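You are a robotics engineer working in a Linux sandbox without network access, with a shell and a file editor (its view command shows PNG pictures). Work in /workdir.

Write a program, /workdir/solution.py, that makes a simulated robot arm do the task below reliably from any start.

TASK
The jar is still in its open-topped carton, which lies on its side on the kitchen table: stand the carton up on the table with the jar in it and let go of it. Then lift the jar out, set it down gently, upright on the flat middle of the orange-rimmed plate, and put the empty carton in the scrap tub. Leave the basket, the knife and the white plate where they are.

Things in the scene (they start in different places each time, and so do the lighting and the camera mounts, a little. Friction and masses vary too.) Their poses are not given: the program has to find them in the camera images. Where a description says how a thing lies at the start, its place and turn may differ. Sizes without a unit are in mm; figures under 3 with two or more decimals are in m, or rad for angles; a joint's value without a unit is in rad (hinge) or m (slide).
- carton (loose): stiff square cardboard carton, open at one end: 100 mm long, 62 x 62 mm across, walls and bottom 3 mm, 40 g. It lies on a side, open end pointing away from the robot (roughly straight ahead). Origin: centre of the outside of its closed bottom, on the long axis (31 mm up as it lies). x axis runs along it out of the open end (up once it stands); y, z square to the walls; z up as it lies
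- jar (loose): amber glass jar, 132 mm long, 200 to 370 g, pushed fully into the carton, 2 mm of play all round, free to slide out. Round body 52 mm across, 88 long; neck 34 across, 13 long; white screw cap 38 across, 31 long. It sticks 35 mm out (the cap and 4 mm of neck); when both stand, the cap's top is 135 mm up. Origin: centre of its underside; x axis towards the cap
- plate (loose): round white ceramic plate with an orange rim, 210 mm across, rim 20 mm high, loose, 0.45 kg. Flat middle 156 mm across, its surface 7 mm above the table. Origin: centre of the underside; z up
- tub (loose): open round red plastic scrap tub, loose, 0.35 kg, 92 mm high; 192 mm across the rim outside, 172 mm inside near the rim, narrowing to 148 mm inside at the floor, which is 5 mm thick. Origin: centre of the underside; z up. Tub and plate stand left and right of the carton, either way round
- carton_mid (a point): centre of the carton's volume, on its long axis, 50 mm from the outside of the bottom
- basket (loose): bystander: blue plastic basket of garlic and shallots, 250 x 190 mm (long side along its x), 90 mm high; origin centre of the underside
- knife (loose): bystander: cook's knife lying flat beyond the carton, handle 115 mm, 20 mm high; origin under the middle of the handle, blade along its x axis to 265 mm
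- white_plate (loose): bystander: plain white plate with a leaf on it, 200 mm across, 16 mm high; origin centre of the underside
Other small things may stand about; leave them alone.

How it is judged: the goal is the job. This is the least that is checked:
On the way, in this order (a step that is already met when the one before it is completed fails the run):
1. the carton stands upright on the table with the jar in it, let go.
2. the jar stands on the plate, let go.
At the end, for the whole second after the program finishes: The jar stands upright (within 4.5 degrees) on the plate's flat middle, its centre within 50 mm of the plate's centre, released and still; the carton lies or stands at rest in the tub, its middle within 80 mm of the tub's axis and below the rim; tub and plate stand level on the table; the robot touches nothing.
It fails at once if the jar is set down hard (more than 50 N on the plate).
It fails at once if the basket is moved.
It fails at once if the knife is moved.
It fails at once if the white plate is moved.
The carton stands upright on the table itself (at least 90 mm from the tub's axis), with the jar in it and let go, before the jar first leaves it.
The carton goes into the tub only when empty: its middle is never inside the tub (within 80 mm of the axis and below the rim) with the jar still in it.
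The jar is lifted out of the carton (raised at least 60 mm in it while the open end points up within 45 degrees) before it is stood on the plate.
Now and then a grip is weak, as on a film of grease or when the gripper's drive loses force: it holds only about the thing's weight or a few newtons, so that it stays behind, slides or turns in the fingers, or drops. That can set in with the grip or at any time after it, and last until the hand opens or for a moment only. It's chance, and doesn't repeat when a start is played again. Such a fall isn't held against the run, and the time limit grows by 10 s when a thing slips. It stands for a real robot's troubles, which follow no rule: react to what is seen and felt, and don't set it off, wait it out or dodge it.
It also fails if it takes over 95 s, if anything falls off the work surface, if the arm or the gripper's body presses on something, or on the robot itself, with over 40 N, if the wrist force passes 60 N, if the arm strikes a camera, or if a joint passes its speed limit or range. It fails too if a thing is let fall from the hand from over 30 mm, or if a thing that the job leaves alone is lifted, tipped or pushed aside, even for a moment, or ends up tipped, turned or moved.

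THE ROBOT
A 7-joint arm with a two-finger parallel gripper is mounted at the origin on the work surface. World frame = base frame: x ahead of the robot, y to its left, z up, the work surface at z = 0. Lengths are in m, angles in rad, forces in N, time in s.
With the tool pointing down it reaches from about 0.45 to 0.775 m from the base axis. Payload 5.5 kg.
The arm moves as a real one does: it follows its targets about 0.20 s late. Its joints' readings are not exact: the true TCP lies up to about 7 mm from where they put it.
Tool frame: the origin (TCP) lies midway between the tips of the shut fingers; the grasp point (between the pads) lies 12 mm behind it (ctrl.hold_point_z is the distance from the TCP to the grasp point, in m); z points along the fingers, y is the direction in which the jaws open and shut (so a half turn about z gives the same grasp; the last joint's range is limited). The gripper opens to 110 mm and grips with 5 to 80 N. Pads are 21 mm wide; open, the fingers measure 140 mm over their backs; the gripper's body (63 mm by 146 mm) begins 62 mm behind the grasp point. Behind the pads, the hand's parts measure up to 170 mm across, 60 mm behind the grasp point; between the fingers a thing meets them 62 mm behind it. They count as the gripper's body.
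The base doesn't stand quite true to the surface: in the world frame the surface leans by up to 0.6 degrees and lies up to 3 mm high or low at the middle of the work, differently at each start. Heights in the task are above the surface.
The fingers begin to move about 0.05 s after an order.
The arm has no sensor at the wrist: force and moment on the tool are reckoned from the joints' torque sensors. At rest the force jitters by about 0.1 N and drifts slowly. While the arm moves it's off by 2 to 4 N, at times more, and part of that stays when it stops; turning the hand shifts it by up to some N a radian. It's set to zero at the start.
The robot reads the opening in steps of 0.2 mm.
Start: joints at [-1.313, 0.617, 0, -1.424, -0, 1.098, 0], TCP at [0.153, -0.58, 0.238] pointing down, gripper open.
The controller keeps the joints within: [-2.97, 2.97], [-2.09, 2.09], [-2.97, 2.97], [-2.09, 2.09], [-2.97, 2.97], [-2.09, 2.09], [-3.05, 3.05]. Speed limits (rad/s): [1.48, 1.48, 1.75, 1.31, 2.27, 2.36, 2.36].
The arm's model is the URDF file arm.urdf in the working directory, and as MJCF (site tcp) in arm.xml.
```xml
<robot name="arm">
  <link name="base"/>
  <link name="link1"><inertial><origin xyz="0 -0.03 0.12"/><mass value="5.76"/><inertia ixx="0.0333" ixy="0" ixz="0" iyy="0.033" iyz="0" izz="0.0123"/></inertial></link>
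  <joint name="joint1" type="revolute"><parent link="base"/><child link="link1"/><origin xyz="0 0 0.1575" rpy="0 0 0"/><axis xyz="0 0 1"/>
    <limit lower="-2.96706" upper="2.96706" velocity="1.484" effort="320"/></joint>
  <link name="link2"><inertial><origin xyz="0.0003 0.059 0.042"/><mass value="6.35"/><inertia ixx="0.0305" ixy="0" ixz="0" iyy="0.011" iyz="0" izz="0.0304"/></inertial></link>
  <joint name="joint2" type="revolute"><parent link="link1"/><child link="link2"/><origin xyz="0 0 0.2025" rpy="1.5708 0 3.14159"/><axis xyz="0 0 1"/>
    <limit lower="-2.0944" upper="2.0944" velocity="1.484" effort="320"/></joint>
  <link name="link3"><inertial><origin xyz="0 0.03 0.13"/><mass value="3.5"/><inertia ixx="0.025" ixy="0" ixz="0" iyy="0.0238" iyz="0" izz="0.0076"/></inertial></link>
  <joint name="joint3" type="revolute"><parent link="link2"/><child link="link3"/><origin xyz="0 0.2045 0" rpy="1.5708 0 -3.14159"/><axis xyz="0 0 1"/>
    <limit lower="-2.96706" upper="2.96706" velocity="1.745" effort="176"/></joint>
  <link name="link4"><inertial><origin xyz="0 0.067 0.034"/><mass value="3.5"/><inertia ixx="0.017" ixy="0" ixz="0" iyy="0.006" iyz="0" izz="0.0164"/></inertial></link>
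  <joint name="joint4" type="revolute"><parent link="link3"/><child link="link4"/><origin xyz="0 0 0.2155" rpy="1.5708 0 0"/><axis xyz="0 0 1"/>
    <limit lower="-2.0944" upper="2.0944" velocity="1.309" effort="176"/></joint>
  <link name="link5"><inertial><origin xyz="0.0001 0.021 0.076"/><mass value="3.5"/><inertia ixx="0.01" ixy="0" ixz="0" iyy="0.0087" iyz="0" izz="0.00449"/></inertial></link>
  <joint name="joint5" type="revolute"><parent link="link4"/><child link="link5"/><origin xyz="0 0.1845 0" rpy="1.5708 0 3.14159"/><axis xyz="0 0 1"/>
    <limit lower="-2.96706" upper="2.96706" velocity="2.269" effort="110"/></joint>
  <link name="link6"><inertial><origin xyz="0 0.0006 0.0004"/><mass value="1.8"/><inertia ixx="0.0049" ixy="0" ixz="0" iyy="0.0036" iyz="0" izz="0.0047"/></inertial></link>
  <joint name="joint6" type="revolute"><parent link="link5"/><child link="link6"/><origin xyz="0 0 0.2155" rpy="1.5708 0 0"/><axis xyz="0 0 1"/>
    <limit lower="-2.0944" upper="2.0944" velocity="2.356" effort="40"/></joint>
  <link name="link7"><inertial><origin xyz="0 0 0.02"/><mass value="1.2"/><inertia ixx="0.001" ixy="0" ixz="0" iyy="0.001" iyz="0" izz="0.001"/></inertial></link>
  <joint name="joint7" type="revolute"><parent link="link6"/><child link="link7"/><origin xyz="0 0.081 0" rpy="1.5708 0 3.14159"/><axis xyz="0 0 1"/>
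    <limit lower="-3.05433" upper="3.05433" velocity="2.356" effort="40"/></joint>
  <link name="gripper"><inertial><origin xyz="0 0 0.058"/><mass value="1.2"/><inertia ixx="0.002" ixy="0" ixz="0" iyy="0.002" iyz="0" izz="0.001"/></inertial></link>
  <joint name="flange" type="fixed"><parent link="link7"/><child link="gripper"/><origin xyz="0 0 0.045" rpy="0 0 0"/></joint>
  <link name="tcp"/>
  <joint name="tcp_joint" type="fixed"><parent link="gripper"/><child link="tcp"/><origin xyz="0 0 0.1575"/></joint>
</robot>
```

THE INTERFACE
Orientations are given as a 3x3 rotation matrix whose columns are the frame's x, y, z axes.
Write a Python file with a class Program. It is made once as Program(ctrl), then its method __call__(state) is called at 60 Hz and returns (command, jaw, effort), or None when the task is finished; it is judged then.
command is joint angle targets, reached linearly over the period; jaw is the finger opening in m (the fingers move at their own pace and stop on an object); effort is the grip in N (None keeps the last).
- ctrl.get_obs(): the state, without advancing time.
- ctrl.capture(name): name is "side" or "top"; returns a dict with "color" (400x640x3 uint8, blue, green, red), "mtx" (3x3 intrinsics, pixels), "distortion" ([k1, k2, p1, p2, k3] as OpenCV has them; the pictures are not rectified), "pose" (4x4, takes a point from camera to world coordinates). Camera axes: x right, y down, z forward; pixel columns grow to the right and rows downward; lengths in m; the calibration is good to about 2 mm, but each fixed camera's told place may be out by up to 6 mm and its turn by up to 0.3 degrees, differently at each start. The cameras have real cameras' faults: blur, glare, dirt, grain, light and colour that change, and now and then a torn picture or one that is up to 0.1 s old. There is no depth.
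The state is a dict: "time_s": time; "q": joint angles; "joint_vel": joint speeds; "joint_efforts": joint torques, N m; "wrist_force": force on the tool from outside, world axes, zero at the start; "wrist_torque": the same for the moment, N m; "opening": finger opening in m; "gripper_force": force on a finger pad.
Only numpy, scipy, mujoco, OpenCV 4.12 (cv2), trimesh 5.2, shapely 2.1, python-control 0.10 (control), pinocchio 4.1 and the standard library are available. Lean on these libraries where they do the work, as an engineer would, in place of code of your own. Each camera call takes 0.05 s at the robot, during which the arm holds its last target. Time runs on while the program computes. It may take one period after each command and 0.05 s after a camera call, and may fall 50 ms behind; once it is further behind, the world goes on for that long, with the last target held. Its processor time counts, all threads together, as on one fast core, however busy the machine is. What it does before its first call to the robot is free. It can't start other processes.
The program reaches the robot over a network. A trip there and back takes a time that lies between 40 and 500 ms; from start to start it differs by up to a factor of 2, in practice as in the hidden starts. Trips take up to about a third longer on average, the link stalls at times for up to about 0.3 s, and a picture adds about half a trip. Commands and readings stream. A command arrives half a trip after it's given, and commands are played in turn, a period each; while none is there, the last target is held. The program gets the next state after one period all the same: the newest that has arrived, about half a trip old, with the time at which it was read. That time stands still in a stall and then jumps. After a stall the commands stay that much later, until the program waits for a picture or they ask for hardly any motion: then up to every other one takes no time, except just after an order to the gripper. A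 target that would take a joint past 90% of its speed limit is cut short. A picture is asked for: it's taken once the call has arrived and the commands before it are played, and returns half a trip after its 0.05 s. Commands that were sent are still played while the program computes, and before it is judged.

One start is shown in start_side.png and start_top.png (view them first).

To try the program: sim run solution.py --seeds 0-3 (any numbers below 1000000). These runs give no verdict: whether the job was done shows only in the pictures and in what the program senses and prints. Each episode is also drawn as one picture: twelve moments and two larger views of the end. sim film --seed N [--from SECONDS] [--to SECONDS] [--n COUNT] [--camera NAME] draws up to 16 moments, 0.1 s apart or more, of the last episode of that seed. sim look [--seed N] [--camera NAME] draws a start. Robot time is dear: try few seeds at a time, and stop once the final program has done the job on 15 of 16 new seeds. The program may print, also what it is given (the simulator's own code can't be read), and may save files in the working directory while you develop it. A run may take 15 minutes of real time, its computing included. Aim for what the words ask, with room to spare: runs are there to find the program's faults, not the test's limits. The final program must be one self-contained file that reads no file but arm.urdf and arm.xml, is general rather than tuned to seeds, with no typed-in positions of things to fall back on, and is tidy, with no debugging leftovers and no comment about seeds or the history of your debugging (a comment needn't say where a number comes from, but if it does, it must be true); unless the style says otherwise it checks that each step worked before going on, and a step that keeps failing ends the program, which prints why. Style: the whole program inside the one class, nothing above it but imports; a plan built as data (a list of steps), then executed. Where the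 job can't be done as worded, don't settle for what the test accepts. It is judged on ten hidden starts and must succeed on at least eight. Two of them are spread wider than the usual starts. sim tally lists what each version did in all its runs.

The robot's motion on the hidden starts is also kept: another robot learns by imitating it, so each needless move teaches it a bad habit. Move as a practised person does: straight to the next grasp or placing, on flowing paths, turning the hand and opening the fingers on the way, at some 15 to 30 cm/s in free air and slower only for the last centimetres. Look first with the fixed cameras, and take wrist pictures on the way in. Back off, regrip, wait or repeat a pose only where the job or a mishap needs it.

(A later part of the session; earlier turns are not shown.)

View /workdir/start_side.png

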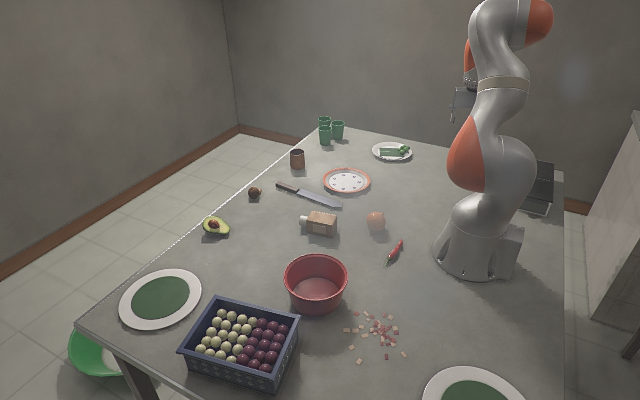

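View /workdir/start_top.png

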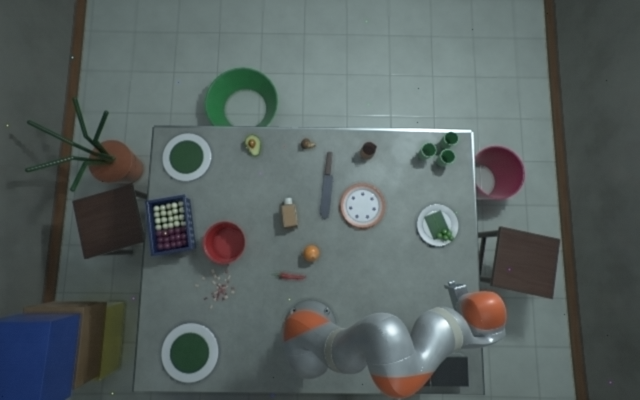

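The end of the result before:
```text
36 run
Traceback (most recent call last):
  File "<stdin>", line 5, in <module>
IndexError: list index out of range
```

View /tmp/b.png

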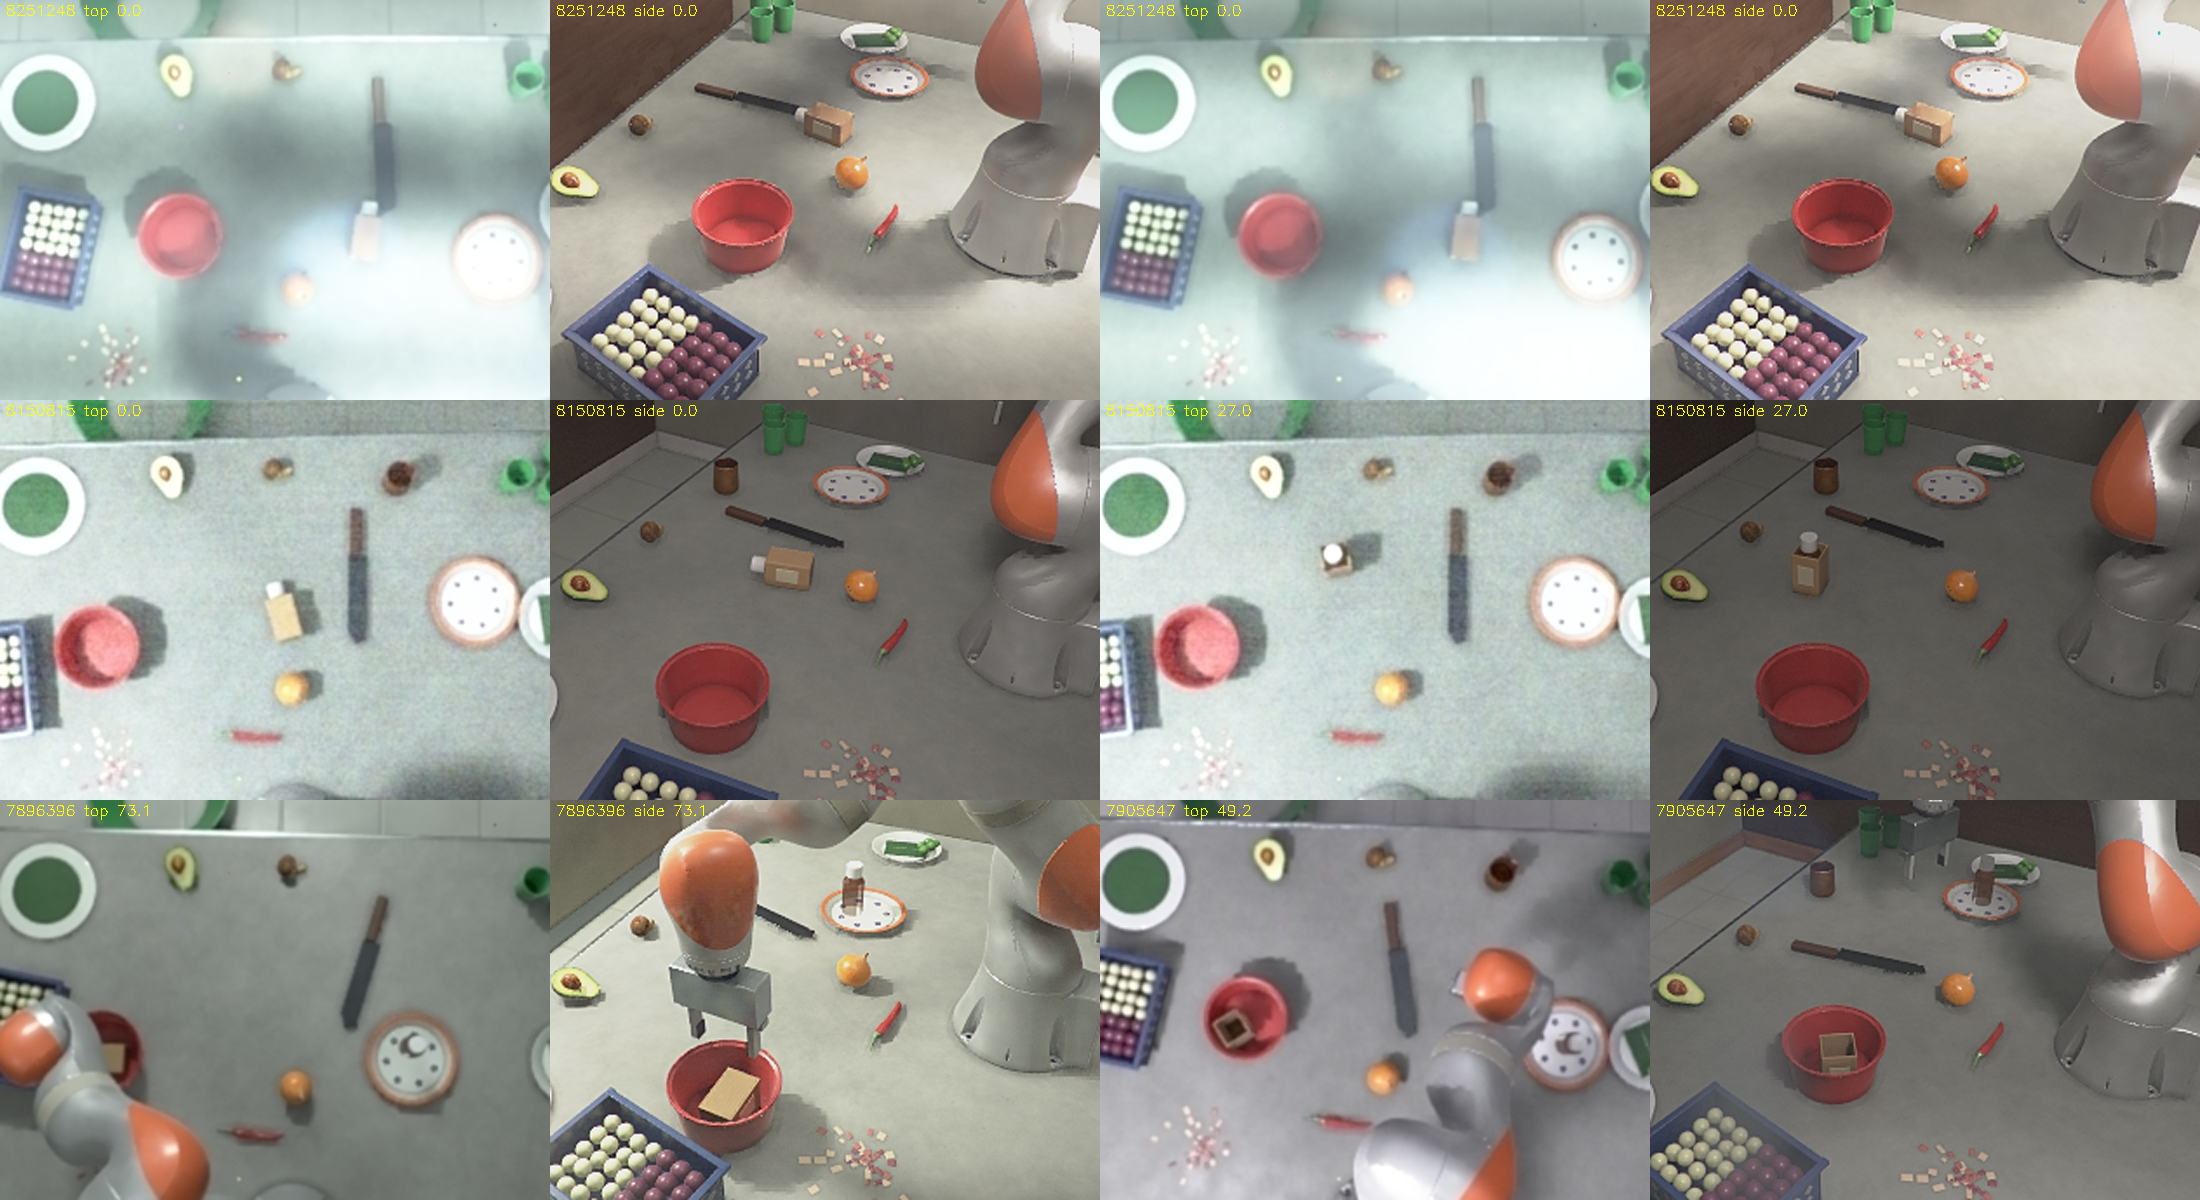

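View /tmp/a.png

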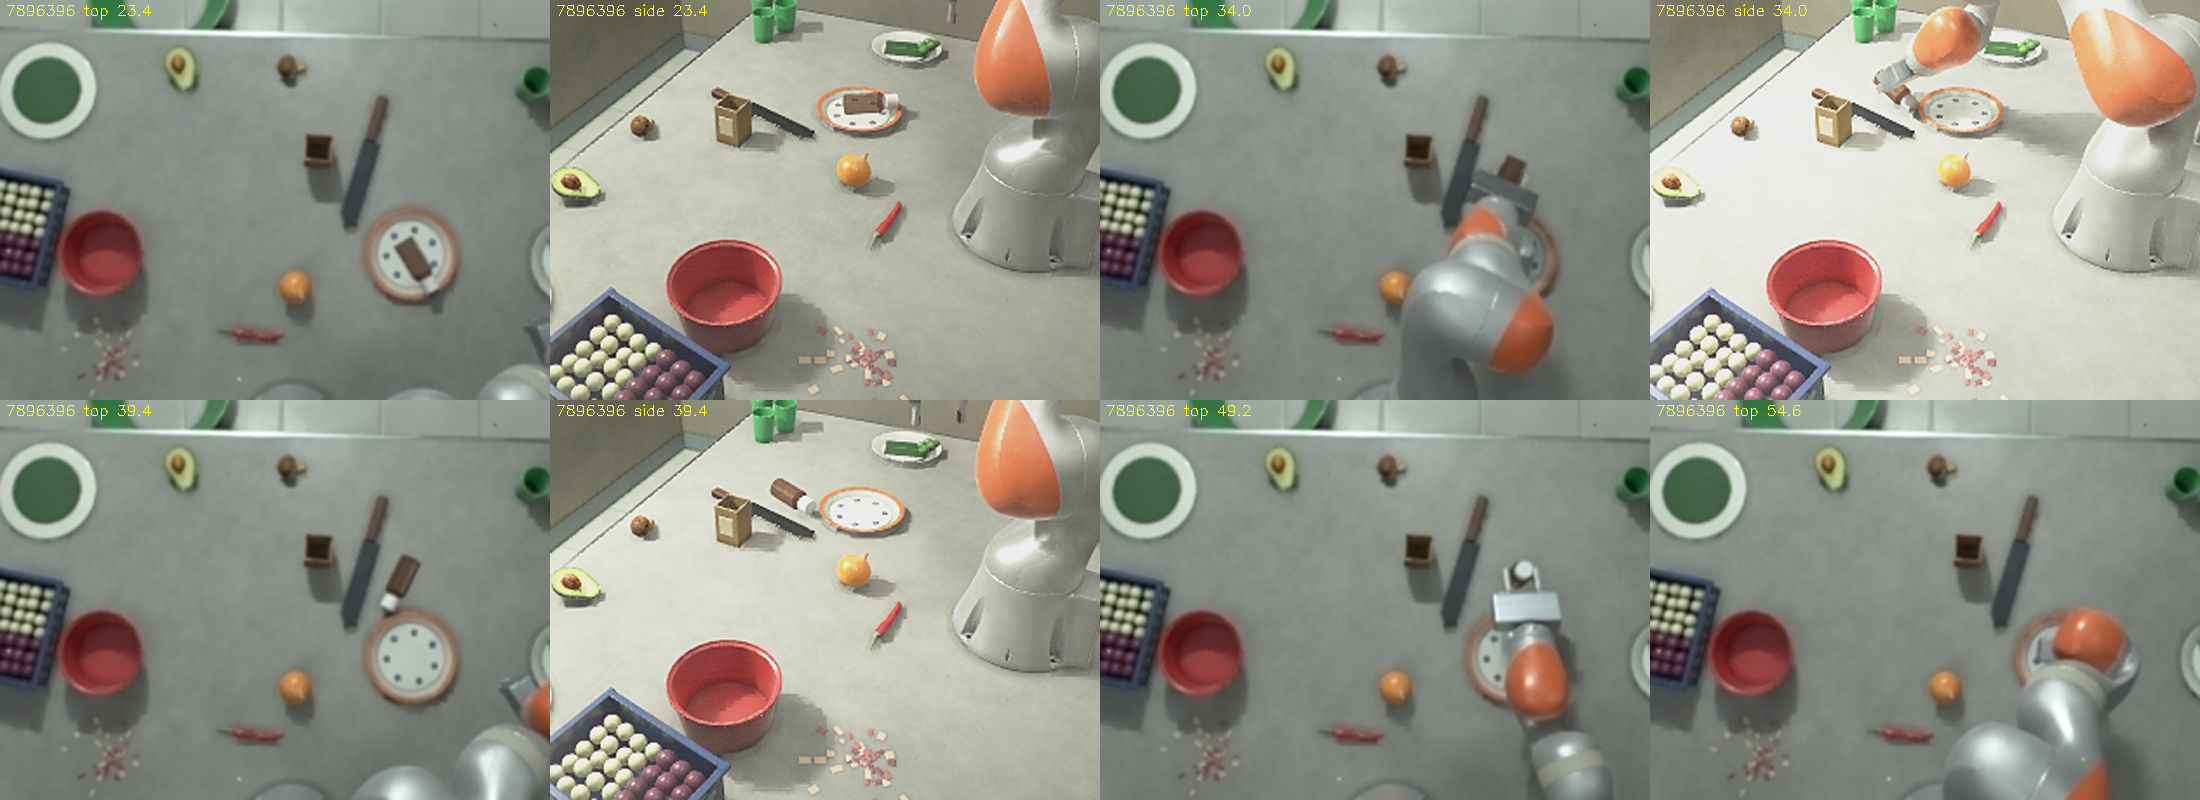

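```bash
cd /workdir; rm data/$(ls -S data | grep cap_ | tail -36 | head -0) 2>/dev/null; find data -name 'cap_*' -size -10k -delete; cat > dev/cap.py <<'E'
import numpy as np, pickle, time
class Program:
    def __init__(s, ctrl): s.c=ctrl
    def __call__(s, st):
        pickle.dump([(n,s.c.capture(n)) for n in ('top','side')],open('/workdir/data/cap_%d.pkl'%time.time_ns(),'wb'))
E
sim run dev/cap.py --seeds 9 | tail -3; ls data/cap* | wc -l
```

```text
seed 9: ran (1.6 s)
  peaks (forces smoothed over 0.04 s; joint_speed as a share of its limit): {'wrist_N': 0.03, 'joint_speed': 0.0}
1 run
9
```

```bash
cd /workdir; sim run dev/cap.py --seeds 10-39 | tail -1; python - <<'E'
import pickle,glob,cv2,numpy as np
fs=sorted(glob.glob('data/cap_*.pkl'))[8:];t=[]
for i,f in enumerate(fs):
    o=dict(pickle.load(open(f,'rb'))[:2]);a=np.vstack([o['top']['color'][130:290,190:470],o['side']['color'][140:320,200:480]]).copy();cv2.putText(a,str(i+8),(3,14),0,.5,(0,0,255),2);t.append(a)
t+=[t[0]*0]*4
cv2.imwrite('/tmp/a.png',np.vstack([np.hstack(t[i:i+8]) for i in range(0,32,8)]))
E
```

View /tmp/a.png

```text
30 run
```

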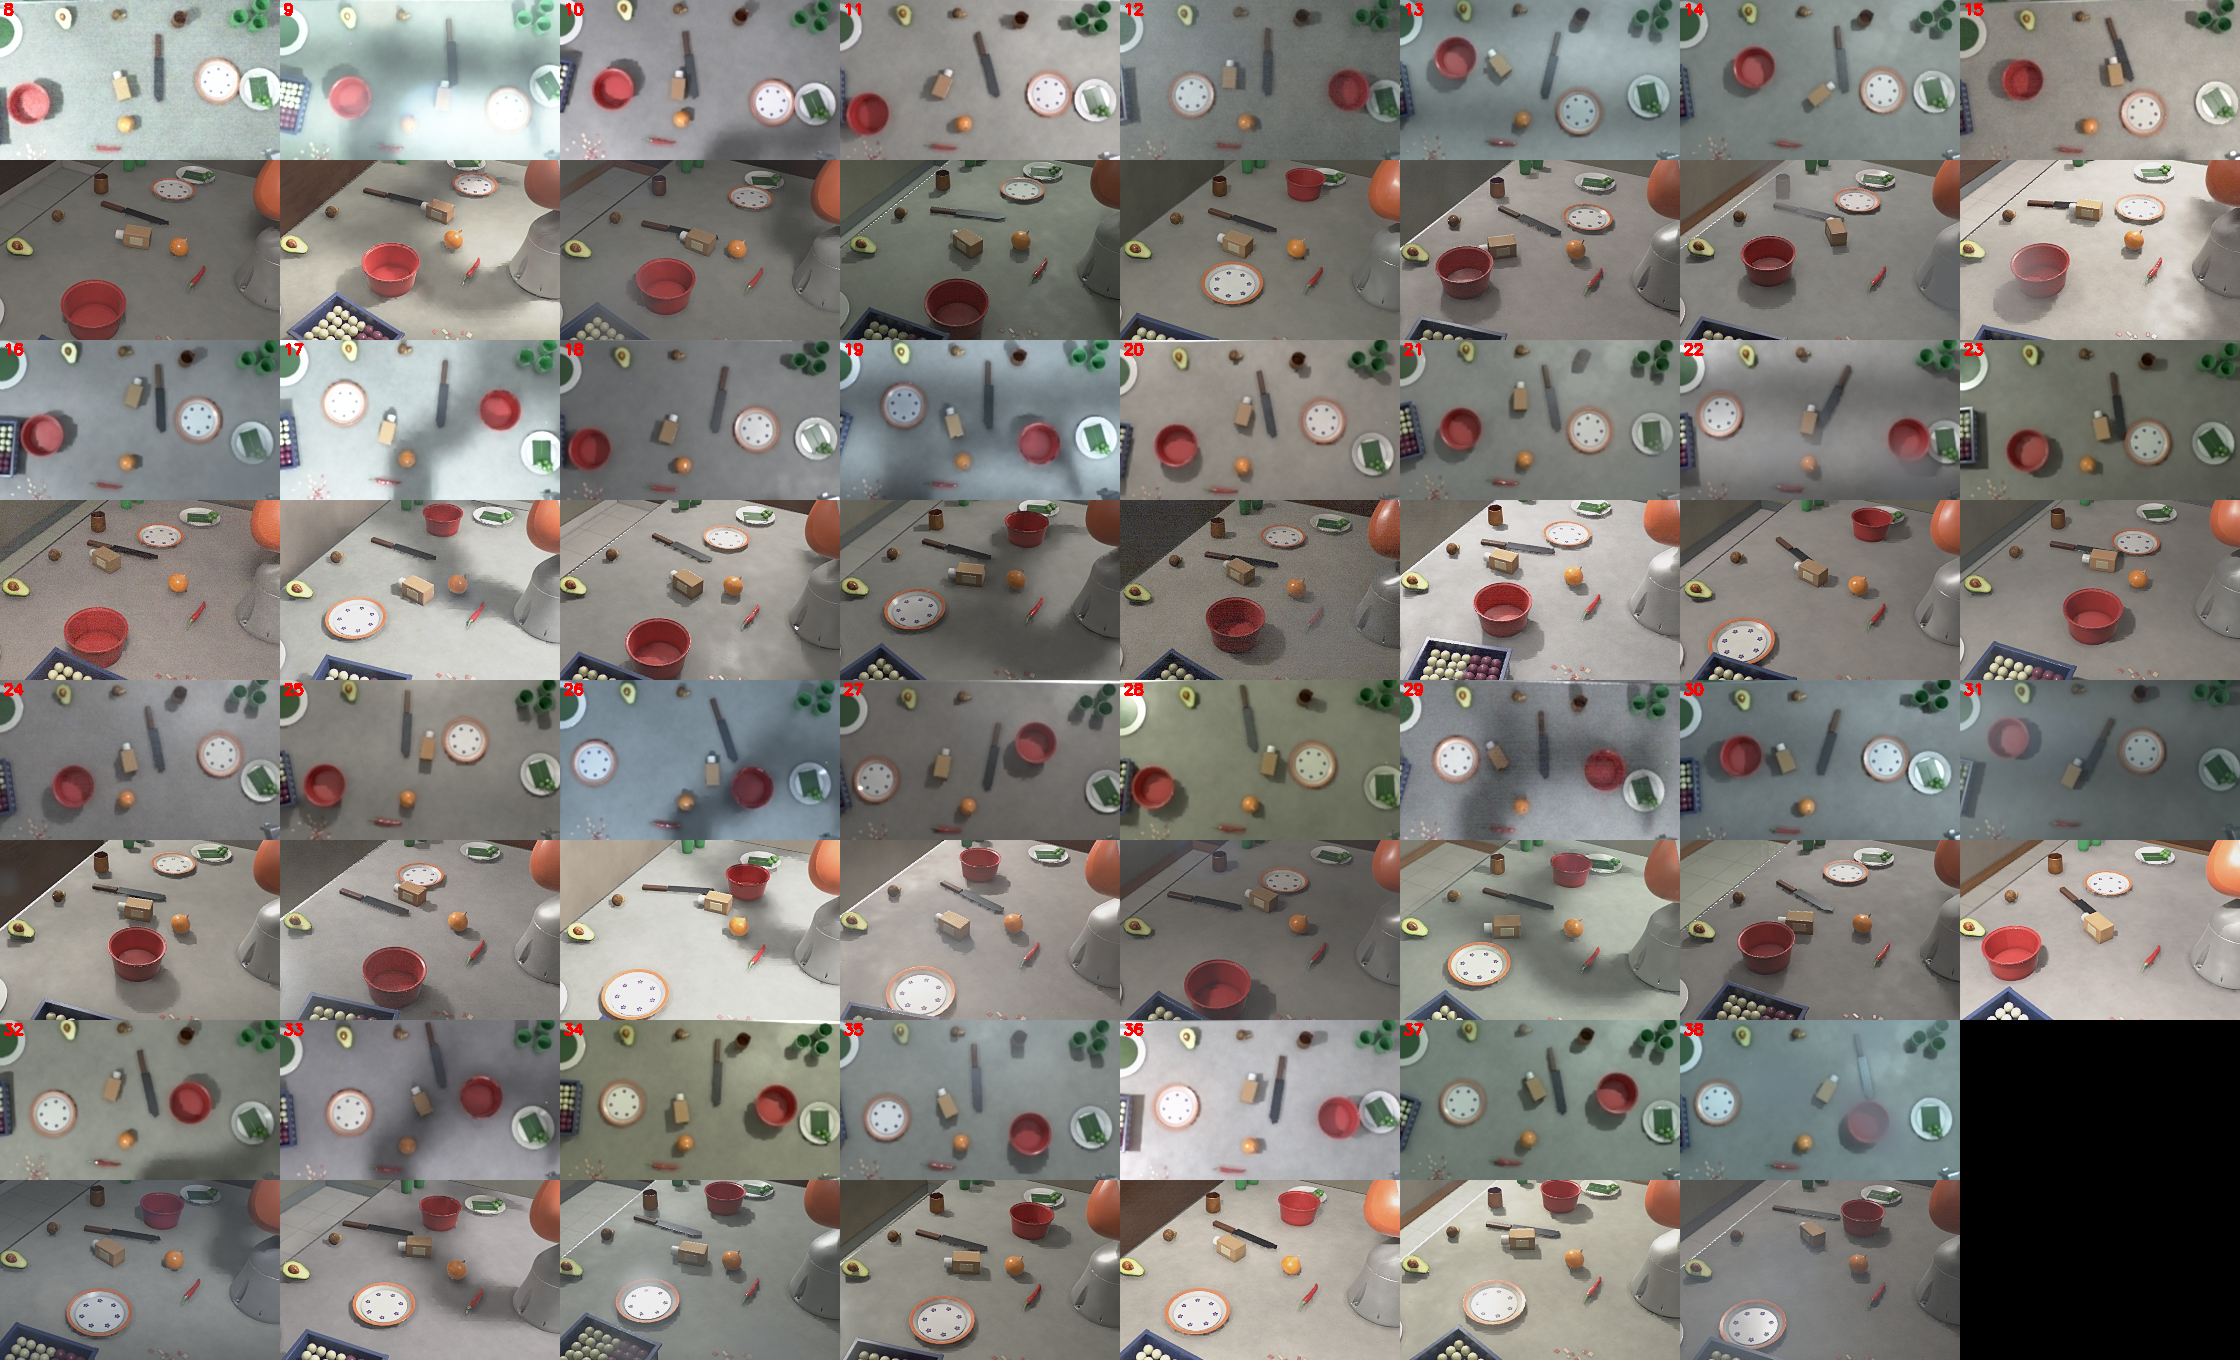

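```bash
cd /workdir; PYTHONPATH=dev python - <<'E'
from ed import R
import ed
def between(a,b,new):
    s=ed.s; i=s.index(a); j=s.index(b,i); R(s[i:j],new)
between('    def _view(self','    def _arm_mask','''    def _view(self, name, picture):
        """Turns a picture into evidence, from 0 to 1 per pixel, for each of the colours looked for."""
        view = SimpleNamespace(name=name, mtx=np.asarray(picture["mtx"]), pose=np.array(picture["pose"], float),
                               distortion=np.ravel(picture["distortion"]))
        view.pose[:3, 3] += self.shift[name]

        # Log colour ratios, taken relative to the table round about, hardly change with the lighting.
        smooth = cv2.GaussianBlur(picture["color"].astype(np.float32), (0, 0), 0.7)
        blue, green, red = cv2.split(cv2.log(smooth + 8))
        tones = cv2.merge([green, red - green, green - blue])
        tones -= np.median(self._on_table(view, tones, 0, step=6), (0, 1))
        plain = np.where(np.abs(tones[..., 1:]).max(-1, keepdims=True) < 0.2, tones, 0)
        view.tones = tones - self._local_median(plain, 4)
        light, red, yellow = cv2.split(view.tones)

        def ramp(value, zero, one):
            return np.clip((value - zero) / (one - zero), 0, 1)

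        def restored(tone, usual, least, size):
            """Gain that brings the strongest tone nearby back to its usual level, where glare has paled it."""
            strongest = cv2.dilate(cv2.blur(tone, (5, 5)), np.ones((size, size), np.uint8))
            return usual / np.clip(strongest, min(least, usual), usual)

        grain = 1.5 * np.median(np.abs(self._on_table(view, yellow, 0, step=6)))
        gain = restored(yellow, 0.2, max(0.05, 7 * grain), 25)
        card = (ramp(gain * yellow, 0.03, 0.17) * ramp(yellow, 0.45, 0.35)
                * ramp(gain * red, -0.1, -0.03) * ramp(gain * (red - yellow), 0.2, 0.08))
        tub = ramp(restored(red, 0.7, 0.15, 41) * (red - 2 * np.abs(yellow)), 0.15, 0.45)
        cap = ramp(light - self._local_median(light, 2), 0, 0.22) * ramp(np.abs(red) + np.abs(yellow), 0.35, 0.2)
        glass = np.zeros_like(card)
        if name in self.background:    # what was there at the start is neither carton nor jar
            before = self.background[name]
            lighter, redder, yellower = cv2.split(view.tones - before.tones)
            card *= 1 - 0.8 * before.evidence[..., self.CARD]
            cap *= 1 - 0.8 * before.evidence[..., self.CAP]
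            glass = ramp(lighter, -0.03, -0.25) * (0.25 + 0.75 * ramp(redder + yellower, 0.04, 0.16))
            # The tub's red bleeds into whatever is in it, so there only the change in colour counts.
            card = np.where(before.tub, ramp(yellower, 0.03, 0.1) * ramp(redder, -0.05, -0.2), card)
            glass[before.tub] = 0
        in_sight = (~self._arm_mask(view)).astype(np.float32)
        view.evidence = cv2.merge([part * in_sight for part in (card, glass, cap, tub)] + [in_sight])
        return view

    @staticmethod
    def _local_median(image, step):
        """Median over a window 13 steps wide, of values from -0.5 to 0.5."""
        small = cv2.resize(image, None, fx=1 / step, fy=1 / step, interpolation=cv2.INTER_AREA)
        median = cv2.medianBlur(np.clip(small * 250 + 128.5, 0, 255).astype(np.uint8), 13)
        return cv2.resize((median.astype(np.float32) - 128) / 250, image.shape[1::-1])

''')
R('''    CARD, GLASS, CAP, SEEN = range(4)    # channels of a view's evidence
    LEAST_SCORE = 1e-3                   # square metres of evidence for a thing to count as seen
    CELL = 0.005                         # size of a cell in the maps of the table
''','''    CARD, GLASS, CAP, RED, SEEN = range(5)    # channels of a view's evidence
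    LEAST_SCORE = 1.5e-3                      # square metres of evidence for a thing to count as seen
    CELL = 0.005                              # size of a cell in the maps of the table
''')
between('    def _on_table','    def _ring_mean','''    def _on_table(self, view, image, height, step=1):
        """Resamples an image onto the map of the table, at a height above it."""
        grid = self.grid[::step, ::step]
        pixels = self._project(view, np.dstack([grid, np.full(grid.shape[:2], height)]))
        return cv2.remap(image, pixels, None, cv2.INTER_LINEAR)

    def _distance(self, point):
        """The map of distances from a point."""
        return np.linalg.norm(self.grid - point[:2], axis=-1)

''')
between('    def _ring_mean','    def _peak','')
between('    def _peak','    # ---','''    def _peak(self, table_map, allowed):
        cell = np.unravel_index(np.argmax(np.where(allowed, table_map, -np.inf)), table_map.shape)
        return self.grid[cell], table_map[cell]

    def _likely(self, channel, height, size):
        """The map of how much of a colour both cameras see at a height, over about `size`."""
        total = sum(self._on_table(view, view.evidence[..., channel], height) for view in self.views)
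        return cv2.GaussianBlur(total, (0, 0), size / 3.5 / self.CELL)

''')
between('    def _find_at_start','    def _find_again','''    def _find_at_start(self):
        self._look()
        self._find_dishes()
        for view in self.views:    # the tub may hide part of the carton, and nothing else on the plate counts
            view.tub = self._mask(view, self.shapes["tub"], np.r_[self.tub, 0, self.UP], 5) > 0
            view.tub &= cv2.dilate(view.evidence[..., self.RED], np.ones((3, 3), np.uint8)) > 0.3
            view.evidence[view.tub] = 0
        left, right = sorted((self.tub[1], self.plate[1]), reverse=True)
        between = (self.grid[..., 1] < left) & (self.grid[..., 1] > right) & (self._distance(self.plate) > 0.11)
        rough, _ = self._locate("carton", between & (np.abs(self._distance(np.zeros(2)) - 0.58) < 0.18), (0,))

        # Each camera is off in its own way: fit the carton in each, and meet where the sight lines do.
        box = self.shapes["carton"]
        fits = [(view, self._fit(box, rough, (0, 1, 2), [view])[0]) for view in self.views]
        fits = [(view, fit) for view, fit in fits if self._agreement(box, fit, [view]) > 0.55]
        if not fits or np.linalg.norm(fits[0][1][:2] - fits[-1][1][:2]) > 0.03:
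            raise self.Mishap("the carton is not clearly seen")
        rays = [np.r_[rough[:2], 0] - view.pose[:3, 3] for view, _ in fits]
        weights = [np.eye(2) - np.outer(ray[:2], ray[:2]) / (ray @ ray) for ray in rays]
        point = np.linalg.solve(sum(weights), sum(weight @ fit[:2] for weight, (_, fit) in zip(weights, fits)))
        for view, fit in fits:
            self.shift[view.name][:2] = point - fit[:2]
            view.pose[:2, 3] += point - fit[:2]
        yaw = self._fit(box, np.r_[point, rough[2:]], (2,))[0][2]
        if self._unit(yaw) @ point < 0:    # the open end points away from the robot
            yaw += np.pi
        self.place = dict.fromkeys(("carton", "jar"), np.r_[point, yaw, 0])

        for view in self.views:
            bare = self._mask(view, self.shapes["packed carton"], self.place["carton"], 7)[..., None] == 0
            self.background[view.name] = SimpleNamespace(tones=view.tones * bare, evidence=view.evidence * bare,
                                                         tub=view.tub)

    def _find_dishes(self):
        """Finds the tub by its red outline and the plate by its orange ring."""
        in_reach = np.abs(self._distance(np.zeros(2)) - 0.6) < 0.25
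        point, _ = self._peak(self._likely(self.RED, 0.07, 0.17), in_reach)
        tub, score = self._fit(self.shapes["tub"], np.r_[point, 0, self.UP], (0, 1))
        plate, match = self._peak(self._ring_match(tub), in_reach & (self._distance(tub) > 0.18))
        if score < 0.01 or match < 0.5:
            raise self.Mishap("the tub or the plate is not seen")
        self.tub, self.plate = tub[:2], plate

    def _ring_match(self, tub):
        """The map of how like the plate's rim the pictures are, summed over the cameras."""
        cells = int(0.125 / self.CELL)
        radius = self.CELL * np.hypot(*np.mgrid[-cells:cells + 1, -cells:cells + 1])
        ring = np.exp(-((radius - 0.097) / 0.011) ** 2).astype(np.float32)
        total = 0
        for view in self.views:
            orange = np.clip(view.tones[..., 1], 0, 0.2) * view.evidence[..., self.SEEN]
            orange[self._mask(view, self.shapes["tub"], tub, 5) > 0] = 0
            padded = np.pad(self._on_table(view, orange, self.PLATE.rim), cells)
            padded[::4, ::4] += 0.02    # keeps the normalised match small where there is nothing
            total += cv2.matchTemplate(padded, ring, cv2.TM_CCOEFF_NORMED)
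        return total

''')
between('    def _locate','    def _fit','''    def _locate(self, name, allowed=True, pitches=(0, UP)):
        """Searches the table for the (place, score), lying or standing, that best explains the pictures."""
        shape = self.shapes[name]
        likely = self._likely(shape[0][0], 0.04, 0.06)
        first, _ = self._peak(likely, allowed)
        second, _ = self._peak(likely, allowed & (self._distance(first) > 0.06))
        fits = []
        for pitch in pitches:
            yaws = (0, 0.5, 1) if pitch else np.arange(0, np.pi, np.pi / 8)
            start = max((np.r_[point, yaw, pitch] for point in (first, second) for yaw in yaws),
                        key=lambda place: self._score(shape, place))
            fits.append(self._fit(shape, start, (0, 1, 2)))
        if name == "jar":    # try the cap at the body's other end
            place = fits[0][0]
            fits.append(self._fit(shape, place + np.r_[-0.008 * self._unit(place[2]), np.pi, 0], (0, 1, 2)))
        return max(fits, key=lambda fit: fit[1])

''')
between('    def _score','    def _overlap','''    def _score(self, shape, place, views=None):
        """The evidence inside the outline, less a charge for its area."""
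        evidence, area = self._overlap(shape, place, views)
        return evidence - 0.25 * area

    def _agreement(self, shape, place, views=None):
        """The share of the outline in sight that has the right colour; a half if it is hidden."""
        evidence, area = self._overlap(shape, place, views)
        return (evidence + 0.5e-4) / (area + 1e-4)

''')
R('patch.reshape(-1, 4)','patch.reshape(len(cover), -1)')
R('''        jar = [(self.GLASS, self._cylinder(0, 0.088, 0.026), 0.026),
''','''        jar = [(self.GLASS, self._cylinder(0, 0.088, 0.026), 0.026),
               (self.GLASS, self._cylinder(0.088, 0.101, 0.017), 0.026),
''')
R('''[(self.SEEN, self._cylinder(0, self.TUB.rim, self.TUB.radius), 0)]''','''[(self.RED, self._cylinder(0, self.TUB.rim, 0.079, self.TUB.radius), 0)]''')
between('    def _cylinder','    # ---','''    def _cylinder(start, end, *radii):
        """Points round a cylinder along x or, given two radii, round a cone."""
        angles = np.arange(16) * np.pi / 8
        return np.array([(x, radius * np.cos(a), radius * np.sin(a))
                         for x, radius in ((start, radii[0]), (end, radii[-1])) for a in angles])

''')
between('    def _free_spot','        radius = np.linalg.norm(self.grid','''    def _clearance(self, name):
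        """The map of distances to anything, `name` aside, that either camera does not take for bare table."""
        busy = self._distance(self.plate) < self.PLATE.radius
        for view in self.views:
            itself = self._mask(view, self.shapes["packed carton" if self.packed else name], self.place[name], 5)
            tones = cv2.GaussianBlur(self._on_table(view, view.tones * (1 - itself[..., None]), 0), (0, 0), 1)
            odd = np.abs(tones - self._local_median(tones, 2)) > (0.14, 0.08, 0.07)
            busy |= odd.any(-1) & (self._on_table(view, itself, 0) == 0)
        free = cv2.medianBlur((~busy).astype(np.uint8), 3)
        return self.CELL * cv2.distanceTransform(free, cv2.DIST_L2, 5)

    def _free_spot(self, name, point):
        """A bare patch of table near `point`, far enough out for the hand to lean away from the base."""
        lack = np.maximum(0.065 - self._clearance(name), 0)
''')
R('radius = np.linalg.norm(self.grid, axis=-1)','radius = self._distance(np.zeros(2))')
R('np.arange(0.2, 0.92, self.CELL), np.arange(-0.65, 0.65, self.CELL)','np.arange(40, 184), np.arange(-130, 130)')
R('self.grid = np.stack(','self.grid = self.CELL * np.stack(')
R('''np.arange(-130, 130),
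                                         indexing''','np.arange(-130, 130), indexing')
E
cat > dev/starts.py <<'E'
from off import *
ims=[];cl=[]
for i,f in enumerate(sorted(glob.glob('data/cap_*.pkl'))):
    o=dict(pickle.load(open(f,'rb'))[:2]);p=mk(o);t=time.process_time();p(dict(q=Q0,time_s=0,wrist_force=[0,0,0],opening=.11));t=time.process_time()-t
    if not p.turn_legs: print(i,'FAIL');continue
    e=p.turn_legs[-1][0];c=p.place['carton'];tub=np.r_[p.tub,0,p.UP]
    m=p._ring_match(tub);b=m[p._distance(p.plate)>.04].max()
    print(i,'%.2f'%t,c[:2],'%4.0f'%np.degrees(p._wrap(c[2])),'agr',np.array([p._agreement(p.shapes['carton'],c,[v]) for v in p.views]).round(2),'ring %.2f/%.2f'%(m.max(),b),'d',((p.shift['top']-p.shift['side'])[:2]*1e3).round(),'end',e[:2],'%.2f %.2f'%(e[3]-p._azimuth(e),e[4]),'r %.2f %.2f'%(np.hypot(*p.tub),np.hypot(*p.plate)))
    th=[('packed carton',c),('carton',np.r_[e[:2]+.009*p._unit(e[3]),e[3],p.UP]),('tub',tub)]
    p.shapes['pl']=[(0,p._cylinder(.02,.02,.105),0)];th.append(('pl',np.r_[p.plate,0,p.UP]))
    r=[]
    for v in p.views:
        im=cv2.resize(o[v.name]['color'],None,fx=2,fy=2)
        for sh,pl in th:
            for _,pts in p._posed(p.shapes[sh],pl): cv2.polylines(im,[cv2.convexHull((p._project(v,pts)*2+.5).astype('i4'))],True,(0,255,255))
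        r.append(im[280:540,420:900] if v.name=='top' else im[300:620,440:920])
    a=np.vstack(r);cv2.putText(a,str(i),(3,14),0,.5,(0,0,255),2);ims.append(a)
    k=(np.clip(p._clearance('carton')/.07,0,1)*255)[::-1,::-1].astype('u1').copy();cv2.circle(k,(int(129-c[1]/.005),int(183-c[0]/.005)),2,128,-1);cv2.circle(k,(int(129-e[1]/.005),int(183-e[0]/.005)),6,0);cl.append(k)
ims+=[ims[0]*0]*15;cl+=[cl[0]*0]*5
for k in range(3): cv2.imwrite('/tmp/s%d.png'%k,np.vstack([np.hstack(ims[15*k+i:15*k+i+5]) for i in (0,5,10)]))
cv2.imwrite('/tmp/c.png',np.vstack([np.hstack(cl[i:i+5]) for i in range(0,40,5)]))
E
python dev/starts.py
```

```text
0 0.17 [ 0.499 -0.022]   16 agr [0.86 0.86] ring 1.71/0.91 d [ 0. -8.] end [0.646 0.064] 0.00 0.79 r 0.65 0.53
1 0.17 [ 0.563 -0.101]    6 agr [0.82 0.83] ring 1.71/0.62 d [2. 3.] end [ 0.641 -0.118] 0.00 0.97 r 0.59 0.51
2 0.17 [0.575 0.003]    4 agr [0.94 0.93] ring 1.53/0.58 d [3. 9.] end [0.651 0.044] 0.00 0.99 r 0.64 0.66
3 0.17 [ 0.484 -0.129]  -23 agr [0.85 0.87] ring 1.75/0.57 d [-9.  8.] end [ 0.636 -0.133] 0.00 0.79 r 0.61 0.61
4 0.19 [0.575 0.088]   -2 agr [0.89 0.79] ring 1.61/0.56 d [4. 3.] end [0.621 0.197] 0.00 1.02 r 0.51 0.63
5 0.16 [ 0.58  -0.094]  -22 agr [0.92 0.88] ring 1.59/0.64 d [2. 8.] end [ 0.646 -0.079] 0.00 1.04 r 0.63 0.61
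6 0.16 [0.477 0.065]    7 agr [0.93 0.88] ring 1.66/0.56 d [ 6. -2.] end [0.621 0.197] 0.00 0.79 r 0.54 0.67
7 0.17 [ 0.559 -0.042]  -27 agr [0.92 0.9 ] ring 1.74/0.58 d [8. 5.] end [ 0.646 -0.064] 0.00 0.92 r 0.60 0.50
8 0.18 [0.51  0.017]   16 agr [0.87 0.85] ring 1.73/0.75 d [-9. 24.] end [0.641 0.104] 0.00 0.79 r 0.63 0.68
9 0.18 [ 0.464 -0.161]  -11 agr [0.09 0.61] ring 1.51/0.67 d [0. 0.] end [ 0.641 -0.108] -0.00 0.79 r 0.54 0.62
10 0.19 [0.48  0.023]   -1 agr [0.86 0.84] ring 1.71/0.54 d [-0.  9.] end [0.641 0.104] 0.00 0.79 r 0.57 0.60
11 0.18 [0.515 0.109]  -22 agr [0.82 0.76] ring 1.62/0.54 d [ 4. -7.] end [0.651 0.03 ] 0.00 0.79 r 0.58 0.64
12 0.19 [0.549 0.081]   -0 agr [0.73 0.88] ring 1.74/0.53 d [-7. -4.] end [0.636 0.133] 0.00 0.90 r 0.67 0.54
13 0.36 [0.592 0.114]   43 agr [0.82 0.78] ring 1.73/0.54 d [10. -8.] end [0.646 0.084] 0.00 1.18 r 0.69 0.47
14 0.19 [ 0.456 -0.046]  -53 agr [0.88 0.79] ring 1.69/0.99 d [-3.  1.] end [ 0.651 -0.054] -0.00 0.79 r 0.63 0.59
15 0.17 [ 0.579 -0.133]   11 agr [0.89 0.87] ring 1.62/0.61 d [ 14. -10.] end [0.696 0.015] -0.00 1.07 r 0.63 0.48
16 0.18 [ 0.651 -0.019]  -19 agr [0.91 0.88] ring 1.68/0.54 d [ 14. -18.] end [ 0.666 -0.005] -0.00 1.17 r 0.60 0.63
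17 0.18 [0.462 0.1  ]  -12 agr [0.81 0.76] ring 1.74/0.77 d [-3.  4.] end [ 0.651 -0.015] 0.00 0.79 r 0.71 0.67
18 0.17 [0.499 0.075]  -20 agr [0.9  0.88] ring 1.61/0.51 d [  8. -12.] end [ 0.651 -0.015] 0.00 0.79 r 0.60 0.62
19 0.17 [0.509 0.034]   16 agr [0.88 0.83] ring 1.71/0.57 d [10. -0.] end [ 0.651 -0.035] -0.00 0.79 r 0.55 0.66
20 0.17 [ 0.577 -0.003]  -21 agr [0.86 0.71] ring 1.74/0.56 d [-10.  -2.] end [ 0.651 -0.01 ] 0.00 0.99 r 0.54 0.66
21 0.17 [0.624 0.025]    1 agr [0.92 0.9 ] ring 1.68/0.56 d [-1.  2.] end [0.651 0.005] 0.00 1.17 r 0.56 0.58
22 0.17 [ 0.528 -0.001]  -15 agr [0.76 0.88] ring 1.61/0.58 d [-5.  5.] end [0.651 0.005] 0.00 0.79 r 0.64 0.71
23 0.17 [ 0.504 -0.059]   15 agr [0.93 0.88] ring 1.70/0.55 d [ 13. -13.] end [ 0.651 -0.03 ] -0.00 0.79 r 0.48 0.53
24 0.17 [ 0.514 -0.018]   13 agr [0.85 0.85] ring 1.71/0.47 d [ 7. -3.] end [ 0.651 -0.044] 0.00 0.79 r 0.47 0.70
25 0.16 [ 0.576 -0.095]   -3 agr [0.9  0.86] ring 1.57/0.61 d [-8.  5.] end [ 0.641 -0.104] -0.00 1.03 r 0.54 0.68
26 0.17 [ 0.47  -0.117]    5 agr [0.81 0.86] ring 1.69/0.56 d [12.  3.] end [ 0.651 -0.035] -0.00 0.79 r 0.50 0.68
27 0.17 [0.52  0.132]  -18 agr [0.92 0.44] ring 1.43/0.56 d [0. 0.] end [0.631 0.153] 0.00 0.79 r 0.70 0.64
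28 0.17 [ 0.522 -0.09 ]  -11 agr [0.9  0.74] ring 1.67/0.58 d [ 2. 11.] end [ 0.636 -0.133] 0.00 0.79 r 0.61 0.59
29 0.17 [0.564 0.112]   35 agr [0.82 0.8 ] ring 1.66/0.58 d [-6. -7.] end [0.646 0.079] -0.00 0.98 r 0.64 0.64
30 0.25 [0.552 0.09 ]   23 agr [0.93 0.77] ring 1.65/0.53 d [14. -4.] end [0.651 0.015] 0.00 1.18 r 0.64 0.67
31 0.17 [0.451 0.072]  -28 agr [0.79 0.94] ring 1.65/0.68 d [  6. -10.] end [0.646 0.064] 0.00 0.79 r 0.72 0.62
32 0.19 [0.568 0.072]  -20 agr [0.81 0.77] ring 1.79/0.56 d [-5.  6.] end [0.631 0.158] 0.00 0.97 r 0.59 0.57
33 0.18 [ 0.528 -0.071]   24 agr [0.91 0.86] ring 1.75/0.53 d [-6.  6.] end [ 0.646 -0.074] 0.00 0.79 r 0.65 0.56
34 0.16 [0.481 0.018]   10 agr [0.87 0.49] ring 1.72/0.52 d [0. 0.] end [ 0.651 -0.049] 0.00 0.79 r 0.67 0.60
35 0.18 [0.507 0.06 ]   29 agr [0.85 0.89] ring 1.70/0.61 d [10. -5.] end [0.651 0.02 ] -0.00 0.79 r 0.50 0.57
36 0.17 [0.596 0.002]  -18 agr [0.86 0.89] ring 1.58/0.58 d [ 2. -1.] end [0.651 0.02 ] -0.00 1.08 r 0.62 0.64
37 0.18 [ 0.574 -0.029]   31 agr [0.91 0.76] ring 1.66/0.53 d [-1. -1.] end [ 0.676 -0.02 ] 0.00 0.97 r 0.69 0.60
38 0.20 [ 0.585 -0.111]  -35 agr [0.78 0.42] ring 1.67/0.56 d [0. 0.] end [ 0.636 -0.133] 0.00 1.07 r 0.52 0.68
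```

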